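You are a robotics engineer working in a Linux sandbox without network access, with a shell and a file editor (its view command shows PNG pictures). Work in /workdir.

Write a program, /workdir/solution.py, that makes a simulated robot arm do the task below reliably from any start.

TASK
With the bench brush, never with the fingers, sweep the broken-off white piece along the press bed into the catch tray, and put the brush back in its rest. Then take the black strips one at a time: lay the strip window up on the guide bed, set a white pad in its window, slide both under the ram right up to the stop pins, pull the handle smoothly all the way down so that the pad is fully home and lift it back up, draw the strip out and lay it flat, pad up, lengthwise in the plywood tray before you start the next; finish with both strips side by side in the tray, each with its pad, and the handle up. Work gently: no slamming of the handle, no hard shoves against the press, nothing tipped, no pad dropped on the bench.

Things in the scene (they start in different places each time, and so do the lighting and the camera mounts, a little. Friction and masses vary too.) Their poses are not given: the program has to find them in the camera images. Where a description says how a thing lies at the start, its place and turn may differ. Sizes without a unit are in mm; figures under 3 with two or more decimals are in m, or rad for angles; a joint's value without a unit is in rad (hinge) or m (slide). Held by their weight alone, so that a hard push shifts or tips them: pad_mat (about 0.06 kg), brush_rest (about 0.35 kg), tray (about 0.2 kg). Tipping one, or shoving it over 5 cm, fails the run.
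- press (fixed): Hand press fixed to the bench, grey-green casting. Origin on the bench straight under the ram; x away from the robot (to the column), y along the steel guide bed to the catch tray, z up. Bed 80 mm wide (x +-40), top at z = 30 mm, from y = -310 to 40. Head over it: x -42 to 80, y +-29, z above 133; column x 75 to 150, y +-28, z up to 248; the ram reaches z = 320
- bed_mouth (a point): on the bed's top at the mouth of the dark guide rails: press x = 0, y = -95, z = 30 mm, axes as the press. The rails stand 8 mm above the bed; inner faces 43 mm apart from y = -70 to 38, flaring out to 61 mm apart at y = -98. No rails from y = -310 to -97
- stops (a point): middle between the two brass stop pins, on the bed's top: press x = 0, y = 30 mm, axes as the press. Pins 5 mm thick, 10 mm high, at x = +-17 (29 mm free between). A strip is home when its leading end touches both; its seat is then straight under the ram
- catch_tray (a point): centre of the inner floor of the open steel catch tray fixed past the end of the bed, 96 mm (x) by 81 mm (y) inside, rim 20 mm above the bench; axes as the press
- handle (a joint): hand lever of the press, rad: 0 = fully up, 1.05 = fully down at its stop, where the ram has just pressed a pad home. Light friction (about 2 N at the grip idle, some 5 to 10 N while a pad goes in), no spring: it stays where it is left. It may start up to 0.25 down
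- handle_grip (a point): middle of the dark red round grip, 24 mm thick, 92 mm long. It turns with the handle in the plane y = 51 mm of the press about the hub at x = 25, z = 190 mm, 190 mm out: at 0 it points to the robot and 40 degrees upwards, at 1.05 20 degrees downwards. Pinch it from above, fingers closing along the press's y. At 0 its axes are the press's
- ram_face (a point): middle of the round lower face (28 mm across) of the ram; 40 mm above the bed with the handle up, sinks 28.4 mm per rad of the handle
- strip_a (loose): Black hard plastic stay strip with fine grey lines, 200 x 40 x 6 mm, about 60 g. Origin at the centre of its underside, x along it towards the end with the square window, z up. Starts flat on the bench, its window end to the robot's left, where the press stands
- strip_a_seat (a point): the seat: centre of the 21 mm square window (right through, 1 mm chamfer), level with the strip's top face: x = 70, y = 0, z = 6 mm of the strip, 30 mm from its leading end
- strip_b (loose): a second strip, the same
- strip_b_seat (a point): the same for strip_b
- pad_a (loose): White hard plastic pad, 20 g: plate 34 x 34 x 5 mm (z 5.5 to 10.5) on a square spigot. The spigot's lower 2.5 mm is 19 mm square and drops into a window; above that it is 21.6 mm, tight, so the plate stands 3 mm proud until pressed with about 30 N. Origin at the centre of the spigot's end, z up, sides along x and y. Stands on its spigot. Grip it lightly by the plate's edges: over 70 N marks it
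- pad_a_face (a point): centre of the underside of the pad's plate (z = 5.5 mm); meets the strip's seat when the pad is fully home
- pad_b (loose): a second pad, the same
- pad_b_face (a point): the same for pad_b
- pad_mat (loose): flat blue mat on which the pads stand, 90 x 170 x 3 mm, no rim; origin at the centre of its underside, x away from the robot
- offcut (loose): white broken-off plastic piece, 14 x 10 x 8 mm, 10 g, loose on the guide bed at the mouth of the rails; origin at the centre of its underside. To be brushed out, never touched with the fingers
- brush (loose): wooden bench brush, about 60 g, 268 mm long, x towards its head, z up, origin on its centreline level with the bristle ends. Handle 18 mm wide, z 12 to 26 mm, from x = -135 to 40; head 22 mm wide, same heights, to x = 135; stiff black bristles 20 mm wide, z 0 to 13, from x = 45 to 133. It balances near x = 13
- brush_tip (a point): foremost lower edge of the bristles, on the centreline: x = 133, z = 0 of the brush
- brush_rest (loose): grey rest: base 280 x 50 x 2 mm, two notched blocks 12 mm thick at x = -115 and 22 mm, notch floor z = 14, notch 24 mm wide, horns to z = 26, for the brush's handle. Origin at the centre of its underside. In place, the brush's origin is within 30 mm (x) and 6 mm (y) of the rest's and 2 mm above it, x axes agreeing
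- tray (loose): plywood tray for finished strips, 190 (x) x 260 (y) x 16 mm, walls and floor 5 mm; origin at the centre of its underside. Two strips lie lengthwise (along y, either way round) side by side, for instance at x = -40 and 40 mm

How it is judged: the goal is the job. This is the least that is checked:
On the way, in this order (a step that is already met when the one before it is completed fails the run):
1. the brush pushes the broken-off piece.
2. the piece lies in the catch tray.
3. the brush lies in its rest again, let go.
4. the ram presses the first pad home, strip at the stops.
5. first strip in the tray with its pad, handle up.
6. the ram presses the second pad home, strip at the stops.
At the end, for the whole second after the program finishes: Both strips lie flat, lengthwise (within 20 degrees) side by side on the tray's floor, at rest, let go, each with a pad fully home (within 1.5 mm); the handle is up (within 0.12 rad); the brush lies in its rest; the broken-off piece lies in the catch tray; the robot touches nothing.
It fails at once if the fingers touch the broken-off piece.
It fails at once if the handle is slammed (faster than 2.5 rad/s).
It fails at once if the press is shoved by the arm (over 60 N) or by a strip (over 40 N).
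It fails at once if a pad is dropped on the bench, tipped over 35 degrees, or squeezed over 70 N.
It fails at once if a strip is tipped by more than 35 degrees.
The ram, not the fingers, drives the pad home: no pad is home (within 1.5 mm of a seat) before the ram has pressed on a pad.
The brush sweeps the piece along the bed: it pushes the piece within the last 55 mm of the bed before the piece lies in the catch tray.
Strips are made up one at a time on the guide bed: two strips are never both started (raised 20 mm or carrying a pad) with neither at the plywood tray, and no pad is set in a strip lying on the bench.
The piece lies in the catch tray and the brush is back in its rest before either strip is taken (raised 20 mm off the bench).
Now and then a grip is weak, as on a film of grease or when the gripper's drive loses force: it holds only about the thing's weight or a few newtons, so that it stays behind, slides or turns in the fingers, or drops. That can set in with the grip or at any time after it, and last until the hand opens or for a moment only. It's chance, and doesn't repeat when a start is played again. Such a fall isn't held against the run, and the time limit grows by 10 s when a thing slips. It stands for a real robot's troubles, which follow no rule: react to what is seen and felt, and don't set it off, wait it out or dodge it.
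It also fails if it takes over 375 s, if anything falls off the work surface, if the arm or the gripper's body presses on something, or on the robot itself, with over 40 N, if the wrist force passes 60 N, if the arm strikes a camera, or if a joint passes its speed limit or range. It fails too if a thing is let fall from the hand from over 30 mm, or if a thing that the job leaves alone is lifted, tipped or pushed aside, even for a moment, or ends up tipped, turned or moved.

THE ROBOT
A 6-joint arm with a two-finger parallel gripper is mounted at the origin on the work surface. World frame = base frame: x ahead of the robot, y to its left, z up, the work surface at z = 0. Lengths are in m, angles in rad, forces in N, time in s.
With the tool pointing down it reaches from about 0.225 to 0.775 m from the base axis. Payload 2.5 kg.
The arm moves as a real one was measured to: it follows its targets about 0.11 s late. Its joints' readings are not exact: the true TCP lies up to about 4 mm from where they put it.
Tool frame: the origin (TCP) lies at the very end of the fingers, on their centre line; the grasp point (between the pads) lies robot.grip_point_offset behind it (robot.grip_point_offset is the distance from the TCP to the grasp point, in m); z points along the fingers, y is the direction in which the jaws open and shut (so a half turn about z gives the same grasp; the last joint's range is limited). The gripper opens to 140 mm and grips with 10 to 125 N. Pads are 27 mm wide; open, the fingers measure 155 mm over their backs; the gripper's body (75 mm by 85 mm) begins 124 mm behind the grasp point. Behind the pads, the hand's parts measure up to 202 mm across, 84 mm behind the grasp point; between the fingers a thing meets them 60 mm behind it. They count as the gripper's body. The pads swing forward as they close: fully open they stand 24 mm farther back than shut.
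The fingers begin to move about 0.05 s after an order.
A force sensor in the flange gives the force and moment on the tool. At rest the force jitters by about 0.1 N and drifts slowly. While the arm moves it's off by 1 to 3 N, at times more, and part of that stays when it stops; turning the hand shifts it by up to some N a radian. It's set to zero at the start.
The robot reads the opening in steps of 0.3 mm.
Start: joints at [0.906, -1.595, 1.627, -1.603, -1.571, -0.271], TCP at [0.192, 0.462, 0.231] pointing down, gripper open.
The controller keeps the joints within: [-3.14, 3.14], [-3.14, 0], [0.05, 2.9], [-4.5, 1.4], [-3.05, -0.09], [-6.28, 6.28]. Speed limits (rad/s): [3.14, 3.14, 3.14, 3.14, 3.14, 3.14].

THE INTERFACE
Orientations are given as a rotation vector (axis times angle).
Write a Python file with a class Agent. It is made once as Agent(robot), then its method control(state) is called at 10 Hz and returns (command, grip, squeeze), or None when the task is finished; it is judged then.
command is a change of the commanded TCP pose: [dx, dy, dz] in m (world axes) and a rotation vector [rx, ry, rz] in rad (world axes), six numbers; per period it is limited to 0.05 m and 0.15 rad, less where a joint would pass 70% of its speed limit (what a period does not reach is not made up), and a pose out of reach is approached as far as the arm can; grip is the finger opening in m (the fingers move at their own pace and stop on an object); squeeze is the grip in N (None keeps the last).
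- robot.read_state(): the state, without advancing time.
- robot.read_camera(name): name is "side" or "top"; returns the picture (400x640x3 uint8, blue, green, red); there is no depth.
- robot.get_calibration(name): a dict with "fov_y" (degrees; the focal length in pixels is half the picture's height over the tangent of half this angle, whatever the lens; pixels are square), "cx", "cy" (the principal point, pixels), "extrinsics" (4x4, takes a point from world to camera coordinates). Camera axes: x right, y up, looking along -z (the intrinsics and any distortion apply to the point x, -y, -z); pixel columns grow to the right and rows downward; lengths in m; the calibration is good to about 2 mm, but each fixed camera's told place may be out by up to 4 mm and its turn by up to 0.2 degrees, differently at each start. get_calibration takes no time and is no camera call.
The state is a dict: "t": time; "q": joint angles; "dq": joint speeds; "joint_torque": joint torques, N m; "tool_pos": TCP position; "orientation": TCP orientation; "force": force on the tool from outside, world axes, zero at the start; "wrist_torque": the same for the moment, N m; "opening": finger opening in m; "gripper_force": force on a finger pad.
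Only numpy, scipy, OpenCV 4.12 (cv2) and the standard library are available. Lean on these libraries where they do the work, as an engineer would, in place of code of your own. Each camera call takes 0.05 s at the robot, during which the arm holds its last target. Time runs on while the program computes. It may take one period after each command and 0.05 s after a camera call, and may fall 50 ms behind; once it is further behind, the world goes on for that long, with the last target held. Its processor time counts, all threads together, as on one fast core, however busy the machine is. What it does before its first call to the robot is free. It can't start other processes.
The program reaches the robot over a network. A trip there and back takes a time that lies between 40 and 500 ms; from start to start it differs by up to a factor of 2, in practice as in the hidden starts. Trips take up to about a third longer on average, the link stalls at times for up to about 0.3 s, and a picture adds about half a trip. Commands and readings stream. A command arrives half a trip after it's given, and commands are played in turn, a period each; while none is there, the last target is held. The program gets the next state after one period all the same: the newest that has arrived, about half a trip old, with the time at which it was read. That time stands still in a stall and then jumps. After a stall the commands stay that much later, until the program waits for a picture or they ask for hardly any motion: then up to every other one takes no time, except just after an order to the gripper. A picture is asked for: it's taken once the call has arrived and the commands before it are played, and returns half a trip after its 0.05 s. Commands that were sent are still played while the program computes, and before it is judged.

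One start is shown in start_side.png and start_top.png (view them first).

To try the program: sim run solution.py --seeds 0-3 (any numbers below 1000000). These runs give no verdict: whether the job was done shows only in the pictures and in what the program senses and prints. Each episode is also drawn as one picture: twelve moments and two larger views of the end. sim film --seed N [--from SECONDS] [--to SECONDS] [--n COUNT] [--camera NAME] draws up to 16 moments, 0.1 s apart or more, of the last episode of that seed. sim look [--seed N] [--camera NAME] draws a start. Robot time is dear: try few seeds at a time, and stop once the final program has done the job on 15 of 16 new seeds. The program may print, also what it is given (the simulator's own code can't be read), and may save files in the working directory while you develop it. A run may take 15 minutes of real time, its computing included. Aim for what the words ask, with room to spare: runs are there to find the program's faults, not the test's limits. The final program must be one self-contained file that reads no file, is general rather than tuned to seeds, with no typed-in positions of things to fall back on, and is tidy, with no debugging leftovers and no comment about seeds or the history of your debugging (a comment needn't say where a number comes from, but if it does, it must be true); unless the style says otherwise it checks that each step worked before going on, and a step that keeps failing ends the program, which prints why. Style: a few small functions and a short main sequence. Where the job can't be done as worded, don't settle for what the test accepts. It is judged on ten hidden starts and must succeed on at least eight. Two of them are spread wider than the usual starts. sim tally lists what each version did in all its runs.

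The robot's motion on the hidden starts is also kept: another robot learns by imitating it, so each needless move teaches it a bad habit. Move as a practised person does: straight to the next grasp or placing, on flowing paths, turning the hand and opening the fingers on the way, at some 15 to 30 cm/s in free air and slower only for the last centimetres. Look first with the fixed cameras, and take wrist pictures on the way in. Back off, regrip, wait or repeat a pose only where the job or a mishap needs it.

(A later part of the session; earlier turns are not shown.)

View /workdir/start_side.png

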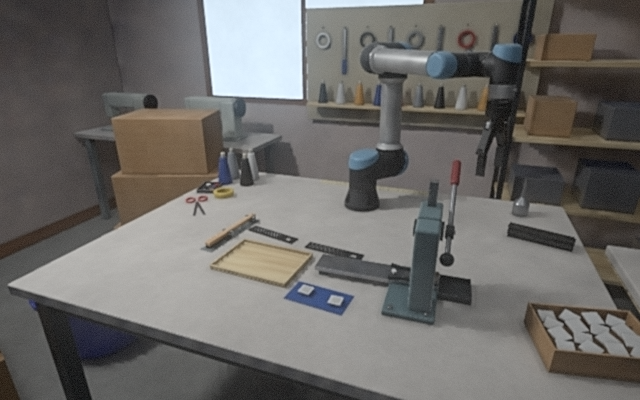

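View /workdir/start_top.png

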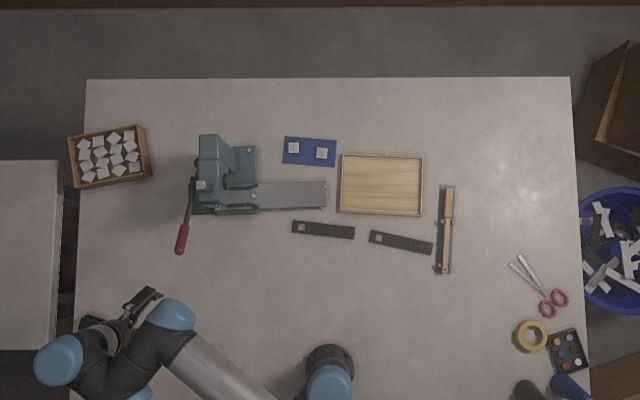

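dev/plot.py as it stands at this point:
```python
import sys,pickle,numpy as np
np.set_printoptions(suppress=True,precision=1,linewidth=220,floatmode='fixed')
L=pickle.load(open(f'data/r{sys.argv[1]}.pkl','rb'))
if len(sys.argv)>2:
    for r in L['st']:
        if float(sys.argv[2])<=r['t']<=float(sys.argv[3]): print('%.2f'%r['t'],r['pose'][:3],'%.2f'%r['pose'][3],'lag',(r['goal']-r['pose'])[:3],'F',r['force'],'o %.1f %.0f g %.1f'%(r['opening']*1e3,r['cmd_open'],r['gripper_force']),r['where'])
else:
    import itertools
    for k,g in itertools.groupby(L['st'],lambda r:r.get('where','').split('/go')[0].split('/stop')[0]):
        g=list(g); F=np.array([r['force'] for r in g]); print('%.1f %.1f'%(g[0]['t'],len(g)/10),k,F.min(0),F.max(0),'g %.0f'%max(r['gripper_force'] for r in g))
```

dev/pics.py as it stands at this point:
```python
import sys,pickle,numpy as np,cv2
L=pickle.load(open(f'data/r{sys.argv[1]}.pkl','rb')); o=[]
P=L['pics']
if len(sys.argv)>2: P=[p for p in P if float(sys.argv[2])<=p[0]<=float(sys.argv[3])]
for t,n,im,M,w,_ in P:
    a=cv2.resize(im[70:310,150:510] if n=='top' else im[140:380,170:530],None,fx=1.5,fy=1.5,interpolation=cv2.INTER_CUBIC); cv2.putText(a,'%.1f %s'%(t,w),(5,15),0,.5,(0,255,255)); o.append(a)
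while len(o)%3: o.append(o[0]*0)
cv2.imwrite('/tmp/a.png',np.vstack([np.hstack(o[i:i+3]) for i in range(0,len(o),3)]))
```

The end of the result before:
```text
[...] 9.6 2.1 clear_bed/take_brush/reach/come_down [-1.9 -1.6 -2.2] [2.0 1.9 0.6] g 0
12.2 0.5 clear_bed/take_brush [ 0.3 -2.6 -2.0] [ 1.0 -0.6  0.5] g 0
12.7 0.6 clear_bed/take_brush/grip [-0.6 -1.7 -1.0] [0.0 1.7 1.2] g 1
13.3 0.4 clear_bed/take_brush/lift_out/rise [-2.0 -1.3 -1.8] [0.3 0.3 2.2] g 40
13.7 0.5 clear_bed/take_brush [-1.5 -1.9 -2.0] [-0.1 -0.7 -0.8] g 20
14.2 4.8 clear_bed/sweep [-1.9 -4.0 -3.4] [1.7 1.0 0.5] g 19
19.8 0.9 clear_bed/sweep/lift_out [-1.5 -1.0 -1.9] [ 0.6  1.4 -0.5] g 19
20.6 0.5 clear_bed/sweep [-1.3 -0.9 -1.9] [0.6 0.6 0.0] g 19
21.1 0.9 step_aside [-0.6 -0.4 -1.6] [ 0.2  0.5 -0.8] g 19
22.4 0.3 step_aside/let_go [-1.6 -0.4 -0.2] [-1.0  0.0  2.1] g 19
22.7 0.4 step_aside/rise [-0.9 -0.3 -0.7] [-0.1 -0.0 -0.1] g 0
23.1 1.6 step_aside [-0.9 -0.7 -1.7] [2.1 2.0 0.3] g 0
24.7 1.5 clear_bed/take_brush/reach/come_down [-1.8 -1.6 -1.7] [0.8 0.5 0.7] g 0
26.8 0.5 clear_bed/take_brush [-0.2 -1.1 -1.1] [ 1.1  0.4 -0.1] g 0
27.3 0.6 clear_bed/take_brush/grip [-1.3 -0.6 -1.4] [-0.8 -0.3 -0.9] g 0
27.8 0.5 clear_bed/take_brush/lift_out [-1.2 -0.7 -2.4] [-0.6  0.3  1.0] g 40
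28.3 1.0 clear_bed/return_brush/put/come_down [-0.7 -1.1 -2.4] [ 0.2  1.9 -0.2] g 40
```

```bash
cd /workdir; python3 dev/plot.py 3 5.8 7;python3 dev/plot.py 3 12.8 15; python3 dev/pics.py 3; sim film --seed 3 --from 24 --to 31 --n 12 --camera side
```

View /tmp/a.png

```text
5.88 [ 490.1 -412.2   13.0] 0.05 lag [ 0.0 -0.0 -0.0] F [ 1.1 -1.3 -0.5] o 35.9 0 g 0.0 clear_bed/take_brush/grip
5.97 [ 490.1 -412.2   13.0] 0.05 lag [ 0.0  0.0 -0.0] F [ 1.2 -1.5 -0.4] o 27.8 0 g 0.0 clear_bed/take_brush/grip
6.08 [ 490.1 -412.2   13.0] 0.05 lag [-0.0 -0.0  0.0] F [ 1.6  2.3 -0.6] o 20.0 0 g 0.2 clear_bed/take_brush/grip
6.17 [ 490.1 -412.3   13.2] 0.05 lag [-0.1  0.1 10.8] F [-0.1 -0.1  1.2] o 15.9 0 g 40.0 clear_bed/take_brush/lift_out/rise/go
6.26 [ 490.2 -412.3   13.2] 0.05 lag [-0.1  0.1 21.8] F [ 1.1 -1.1  2.0] o 15.9 0 g 40.1 clear_bed/take_brush/lift_out/rise/go
6.36 [ 490.2 -412.3   13.2] 0.05 lag [-0.1  0.1 32.8] F [ 0.9 -1.2 -0.7] o 16.9 0 g 18.7 clear_bed/take_brush/lift_out/rise/go
6.47 [ 490.1 -412.2   13.1] 0.05 lag [-0.0  0.0 43.9] F [ 0.6 -1.5 -0.8] o 17.6 0 g 4.8 clear_bed/take_brush/lift_out/rise/go
6.55 [ 490.0 -412.1   13.5] 0.05 lag [ 0.1 -0.1 43.5] F [ 0.7 -1.1 -1.2] o 17.6 0 g 4.6 clear_bed/take_brush/stop
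6.67 [ 490.0 -412.1   16.5] 0.05 lag [ 0.1 -0.1 40.5] F [ 0.8 -0.9 -1.0] o 17.6 0 g 4.3 clear_bed/take_brush/stop
6.76 [ 490.0 -412.1   21.9] 0.05 lag [ 0.1 -0.1 35.1] F [ 1.0 -0.7 -1.6] o 17.6 0 g 3.8 clear_bed/take_brush/stop
6.86 [ 490.0 -412.1   30.7] 0.05 lag [ 0.1 -0.1 25.3] F [ 0.1 -0.4 -1.9] o 11.2 54 g 0.0 step_aside/let_go
6.96 [ 490.1 -412.2   40.7] 0.05 lag [-0.0  0.0 15.4] F [-0.0 -0.8 -0.8] o 0.0 54 g 0.0 step_aside/let_go
12.88 [ 490.3 -414.0   13.2] 0.05 lag [ 0.0 -0.0 -0.2] F [-0.4 -1.2 -0.4] o 40.0 16 g 0.0 clear_bed/take_brush/grip
12.98 [ 490.4 -414.0   13.0] 0.05 lag [ 0.0 -0.0 -0.0] F [-0.1 -1.4 -0.4] o 35.9 0 g 0.0 clear_bed/take_brush/grip
13.07 [ 490.4 -414.0   13.0] 0.05 lag [ 0.0 -0.0  0.0] F [-0.6 -1.5 -0.8] o 29.8 0 g 0.0 clear_bed/take_brush/grip
13.18 [ 490.4 -414.0   13.0] 0.05 lag [ 0.0 -0.0  0.0] F [-0.4  1.7  1.2] o 20.0 0 g 1.5 clear_bed/take_brush/grip
13.28 [ 490.4 -414.0   13.1] 0.05 lag [-0.1 -0.0 10.9] F [-2.0  0.3  1.6] o 15.9 0 g 40.0 clear_bed/take_brush/lift_out/rise/go
13.39 [ 490.4 -414.0   13.2] 0.05 lag [-0.1 -0.0 21.8] F [-0.5 -0.2  2.2] o 15.9 0 g 40.3 clear_bed/take_brush/lift_out/rise/go
13.47 [ 490.4 -414.0   13.2] 0.05 lag [-0.1 -0.0 32.8] F [-0.0 -1.0 -1.1] o 16.6 0 g 28.8 clear_bed/take_brush/lift_out/rise/go
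13.59 [ 490.4 -414.0   13.1] 0.05 lag [-0.0 -0.1 43.9] F [ 0.3 -1.3 -1.8] o 16.9 0 g 19.9 clear_bed/take_brush/lift_out/rise/go
13.69 [ 490.3 -413.9   14.0] 0.05 lag [ 0.1 -0.1 43.0] F [-0.1 -1.4 -1.4] o 16.9 0 g 19.8 clear_bed/take_brush/stop
13.79 [ 490.2 -413.9   17.3] 0.05 lag [ 0.1 -0.2 39.7] F [-0.4 -1.9 -0.8] o 16.9 0 g 19.7 clear_bed/take_brush/stop
13.88 [ 490.2 -413.9   23.2] 0.05 lag [ 0.1 -0.1 33.8] F [-0.1 -1.7 -2.0] o 16.9 0 g 19.7 clear_bed/take_brush/stop
13.99 [ 490.3 -414.0   33.2] 0.05 lag [ 0.1 -0.1 23.8] F [-0.3 -1.4 -1.4] o 16.9 0 g 19.6 clear_bed/take_brush/stop
14.07 [ 490.4 -414.1   41.4] 0.05 lag [-0.0  0.0 15.6] F [-1.5 -0.7 -0.9] o 16.9 0 g 19.5 clear_bed/take_brush/stop
14.19 [ 490.4 -414.1   50.6] 0.05 lag [ 3.7 24.4  6.4] F [ 0.5 -1.6 -1.0] o 16.9 0 g 19.4 clear_bed/sweep/go
14.67 [ 490.3 -414.0   56.9] 0.05 lag [ 7.6 48.5  0.1] F [ 0.3 -1.5 -1.9] o 16.9 0 g 19.4 clear_bed/sweep/go
14.74 [ 490.3 -414.0   56.9] 0.05 lag [11.3 72.8  0.1] F [-0.0 -1.6 -2.0] o 16.9 0 g 19.4 clear_bed/sweep/go
14.86 [ 490.4 -413.6   56.9] 0.05 lag [15.0 96.6  0.1] F [ 0.2 -2.4 -1.7] o 16.9 0 g 19.4 clear_bed/sweep/go
14.96 [ 490.8 -410.8   56.8] 0.07 lag [ 18.4 118.1   0.2] F [-0.1 -1.5 -1.9] o 16.9 0 g 19.4 clear_bed/sweep/go
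picture: /workdir/pics/part_0_3.png
```

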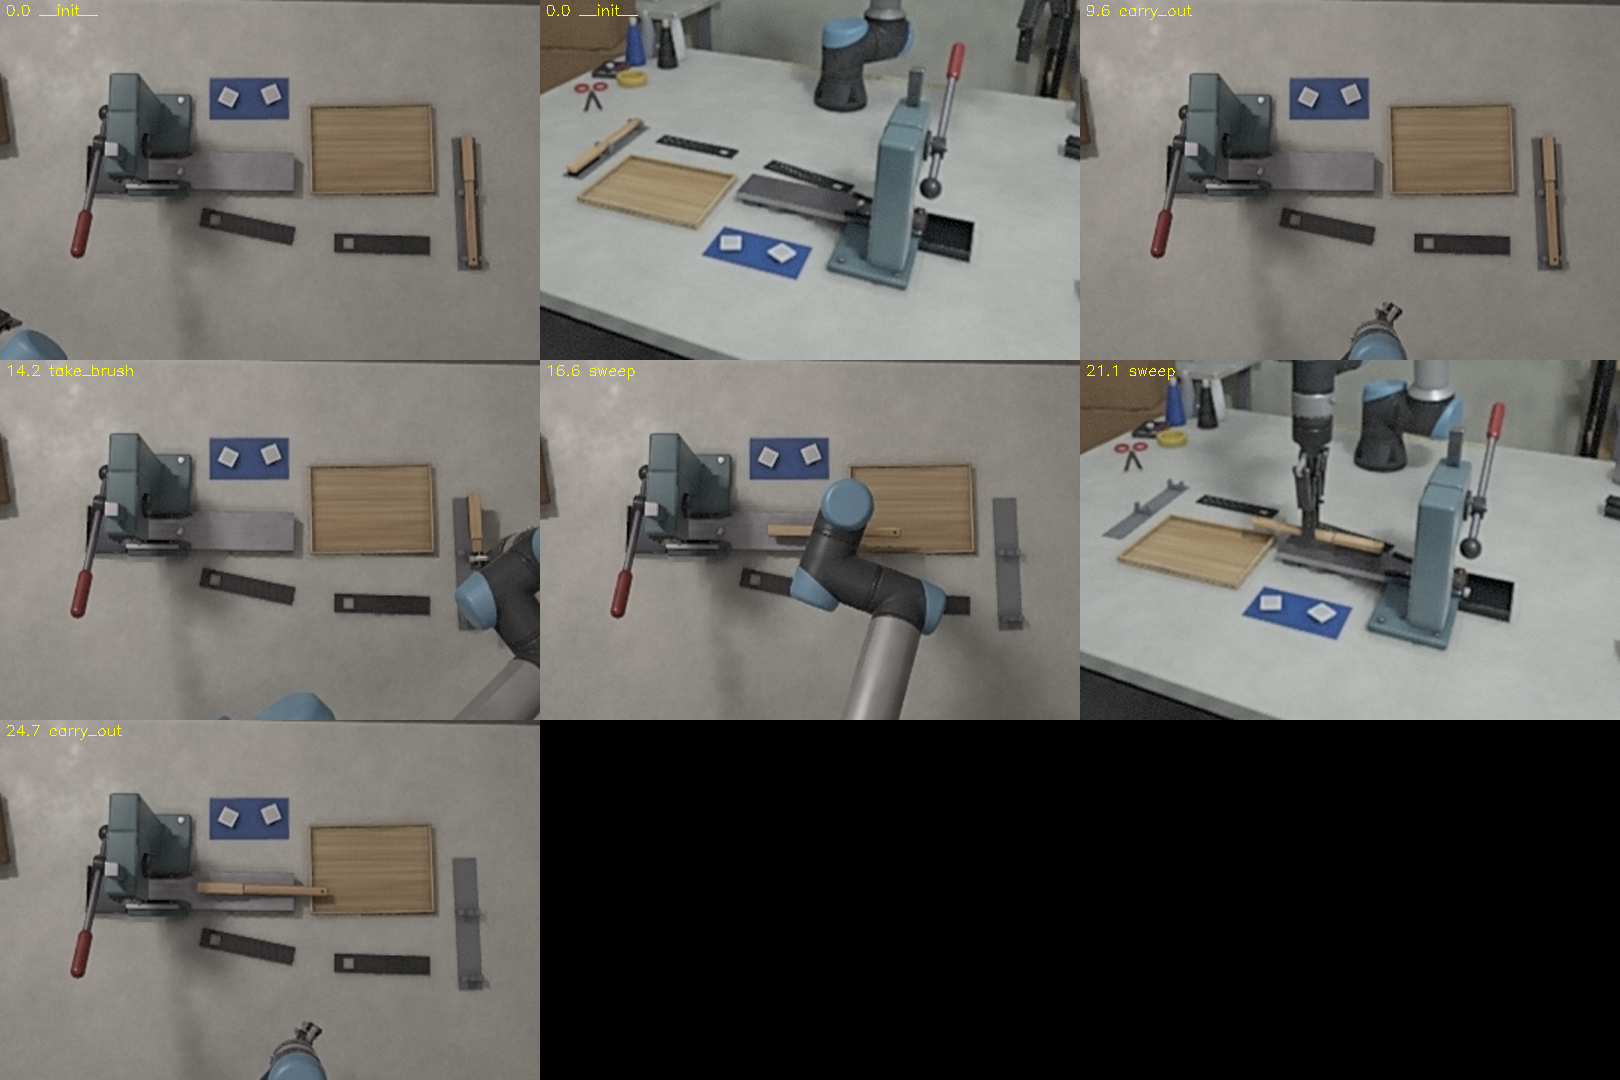

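View /workdir/pics/film_38_3.png

```bash
cd /workdir; python3 dev/plot.py 3 26.5 31 | cut -c1-150
```

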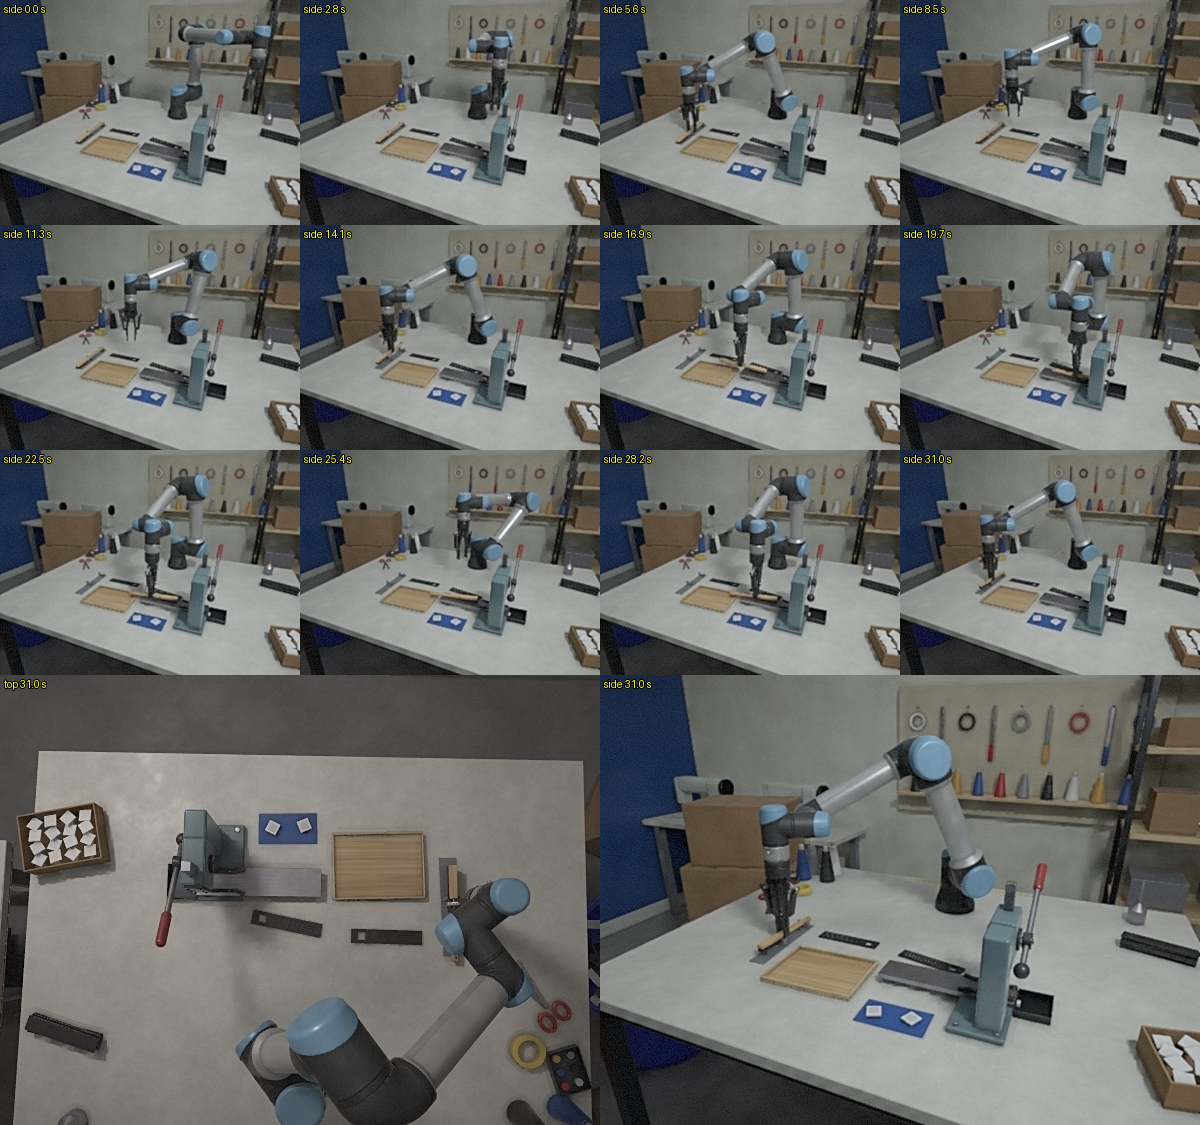

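```text
26.54 [442.3  10.7  90.2] 1.36 lag [108.7  28.6 -48.1] F [-1.2  0.3 -0.4] o 40.0 40 g 0.0 clear_bed/take_brush/reach/come_down/go
26.67 [474.2  19.0  82.1] 1.42 lag [ 76.8  20.3 -43.9] F [ 0.0 -0.5 -0.3] o 40.0 40 g 0.0 clear_bed/take_brush/reach/come_down/go
26.76 [497.3  25.0  76.0] 1.46 lag [ 53.8  14.3 -37.8] F [ 0.8 -0.1 -1.0] o 40.0 40 g 0.0 clear_bed/take_brush/stop
26.86 [518.8  30.7  69.1] 1.50 lag [ 32.2   8.6 -30.9] F [-0.0 -0.7 -0.1] o 40.0 40 g 0.0 clear_bed/take_brush/stop
26.97 [536.5  35.4  60.6] 1.53 lag [ 14.6   3.9 -22.5] F [ 0.5  0.4 -0.9] o 40.0 40 g 0.0 clear_bed/take_brush/stop
27.06 [545.7  37.9  52.9] 1.55 lag [  5.4   1.4 -14.7] F [ 1.1 -0.9 -1.1] o 40.0 40 g 0.0 clear_bed/take_brush/stop
27.16 [549.8  39.0  45.9] 1.56 lag [ 1.3  0.3 -7.7] F [-0.2 -1.1 -1.1] o 40.0 40 g 0.0 clear_bed/take_brush/stop
27.27 [550.8  39.3  41.0] 1.56 lag [ 0.3  0.0 -2.9] F [-1.3 -0.3 -1.0] o 40.0 32 g 0.0 clear_bed/take_brush/grip
27.36 [550.9  39.3  39.1] 1.56 lag [ 0.1 -0.0 -0.9] F [-0.8 -0.6 -1.2] o 40.0 24 g 0.0 clear_bed/take_brush/grip
27.46 [551.0  39.3  38.3] 1.56 lag [ 0.0 -0.0 -0.2] F [-1.0 -0.4 -1.4] o 40.0 16 g 0.0 clear_bed/take_brush/grip
27.57 [551.0  39.3  38.2] 1.56 lag [ 0.0 -0.0 -0.0] F [-1.1 -0.4 -1.4] o 35.9 0 g 0.0 clear_bed/take_brush/grip
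27.67 [551.1  39.3  38.1] 1.56 lag [ 0.0  0.0 -0.0] F [-1.1 -0.5 -0.9] o 27.8 0 g 0.0 clear_bed/take_brush/grip
27.76 [551.1  39.3  38.1] 1.56 lag [0.0 0.0 0.0] F [-0.9 -0.6 -1.1] o 21.7 0 g 0.0 clear_bed/take_brush/grip
27.83 [551.1  39.3  38.3] 1.56 lag [ -0.3 -16.0   6.3] F [-1.2 -0.7 -0.1] o 16.9 0 g 21.7 clear_bed/take_brush/lift_out/go
27.94 [551.2  39.3  38.3] 1.56 lag [ -0.5 -32.0  12.6] F [-1.2 -0.7  1.0] o 15.9 0 g 40.3 clear_bed/take_brush/lift_out/go
28.05 [551.2  39.3  38.3] 1.56 lag [ -0.7 -48.0  19.0] F [-1.2 -0.5  1.0] o 15.9 0 g 40.3 clear_bed/take_brush/lift_out/go
28.17 [551.2  39.2  38.4] 1.56 lag [ -0.8 -63.8  25.4] F [-0.6  0.3  0.1] o 15.9 0 g 40.2 clear_bed/take_brush/lift_out/go
28.26 [551.0  38.2  38.6] 1.56 lag [ -0.8 -78.9  31.6] F [-0.7 -0.2 -2.4] o 15.9 0 g 40.1 clear_bed/take_brush/lift_out/go
28.34 [550.9  35.0  39.8] 1.56 lag [  -4.7 -100.5   30.4] F [-0.7  1.3 -1.0] o 15.9 0 g 40.1 clear_bed/return_brush/put/come_down/go
28.45 [550.8  26.1  43.4] 1.56 lag [  -8.6 -116.3   26.8] F [ 0.2  1.9 -2.4] o 15.9 0 g 40.1 clear_bed/return_brush/put/come_down/go
28.55 [550.8  13.3  48.5] 1.56 lag [ -12.6 -128.3   21.7] F [-0.1  0.7 -2.1] o 15.9 0 g 40.1 clear_bed/return_brush/put/come_down/go
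28.67 [550.6  -4.6  55.6] 1.56 lag [ -16.5 -135.2   14.6] F [-0.6 -0.3 -1.9] o 15.9 0 g 40.1 clear_bed/return_brush/put/come_down/go
28.77 [550.2 -21.2  61.5] 1.55 lag [ -20.1 -143.3    8.7] F [ 0.1  0.8 -0.2] o 15.9 0 g 40.1 clear_bed/return_brush/put/come_down/go
28.86 [549.2 -38.1  65.8] 1.53 lag [ -23.0 -151.2    4.4] F [-0.3  0.2 -1.5] o 15.9 0 g 40.1 clear_bed/return_brush/put/come_down/go
28.95 [547.2 -57.1  68.6] 1.48 lag [ -25.0 -157.0    1.6] F [-0.1 -1.1 -1.5] o 15.9 0 g 40.1 clear_bed/return_brush/put/come_down/go
29.05 [543.9 -80.1  69.8] 1.40 lag [ -25.8 -158.7    0.4] F [-0.3  0.5 -1.7] o 15.9 0 g 40.1 clear_bed/return_brush/put/come_down/go
29.15 [ 540.1 -104.4   70.1] 1.30 lag [ -26.0 -159.2    0.1] F [-0.2  0.8 -2.2] o 15.9 0 g 40.1 clear_bed/return_brush/put/come_down/go
29.25 [ 536.1 -129.1   70.2] 1.20 lag [ -26.0 -159.2    0.0] F [-0.3  1.4 -0.2] o 15.9 0 g 40.1 clear_bed/return_brush/put/come_down/go
```

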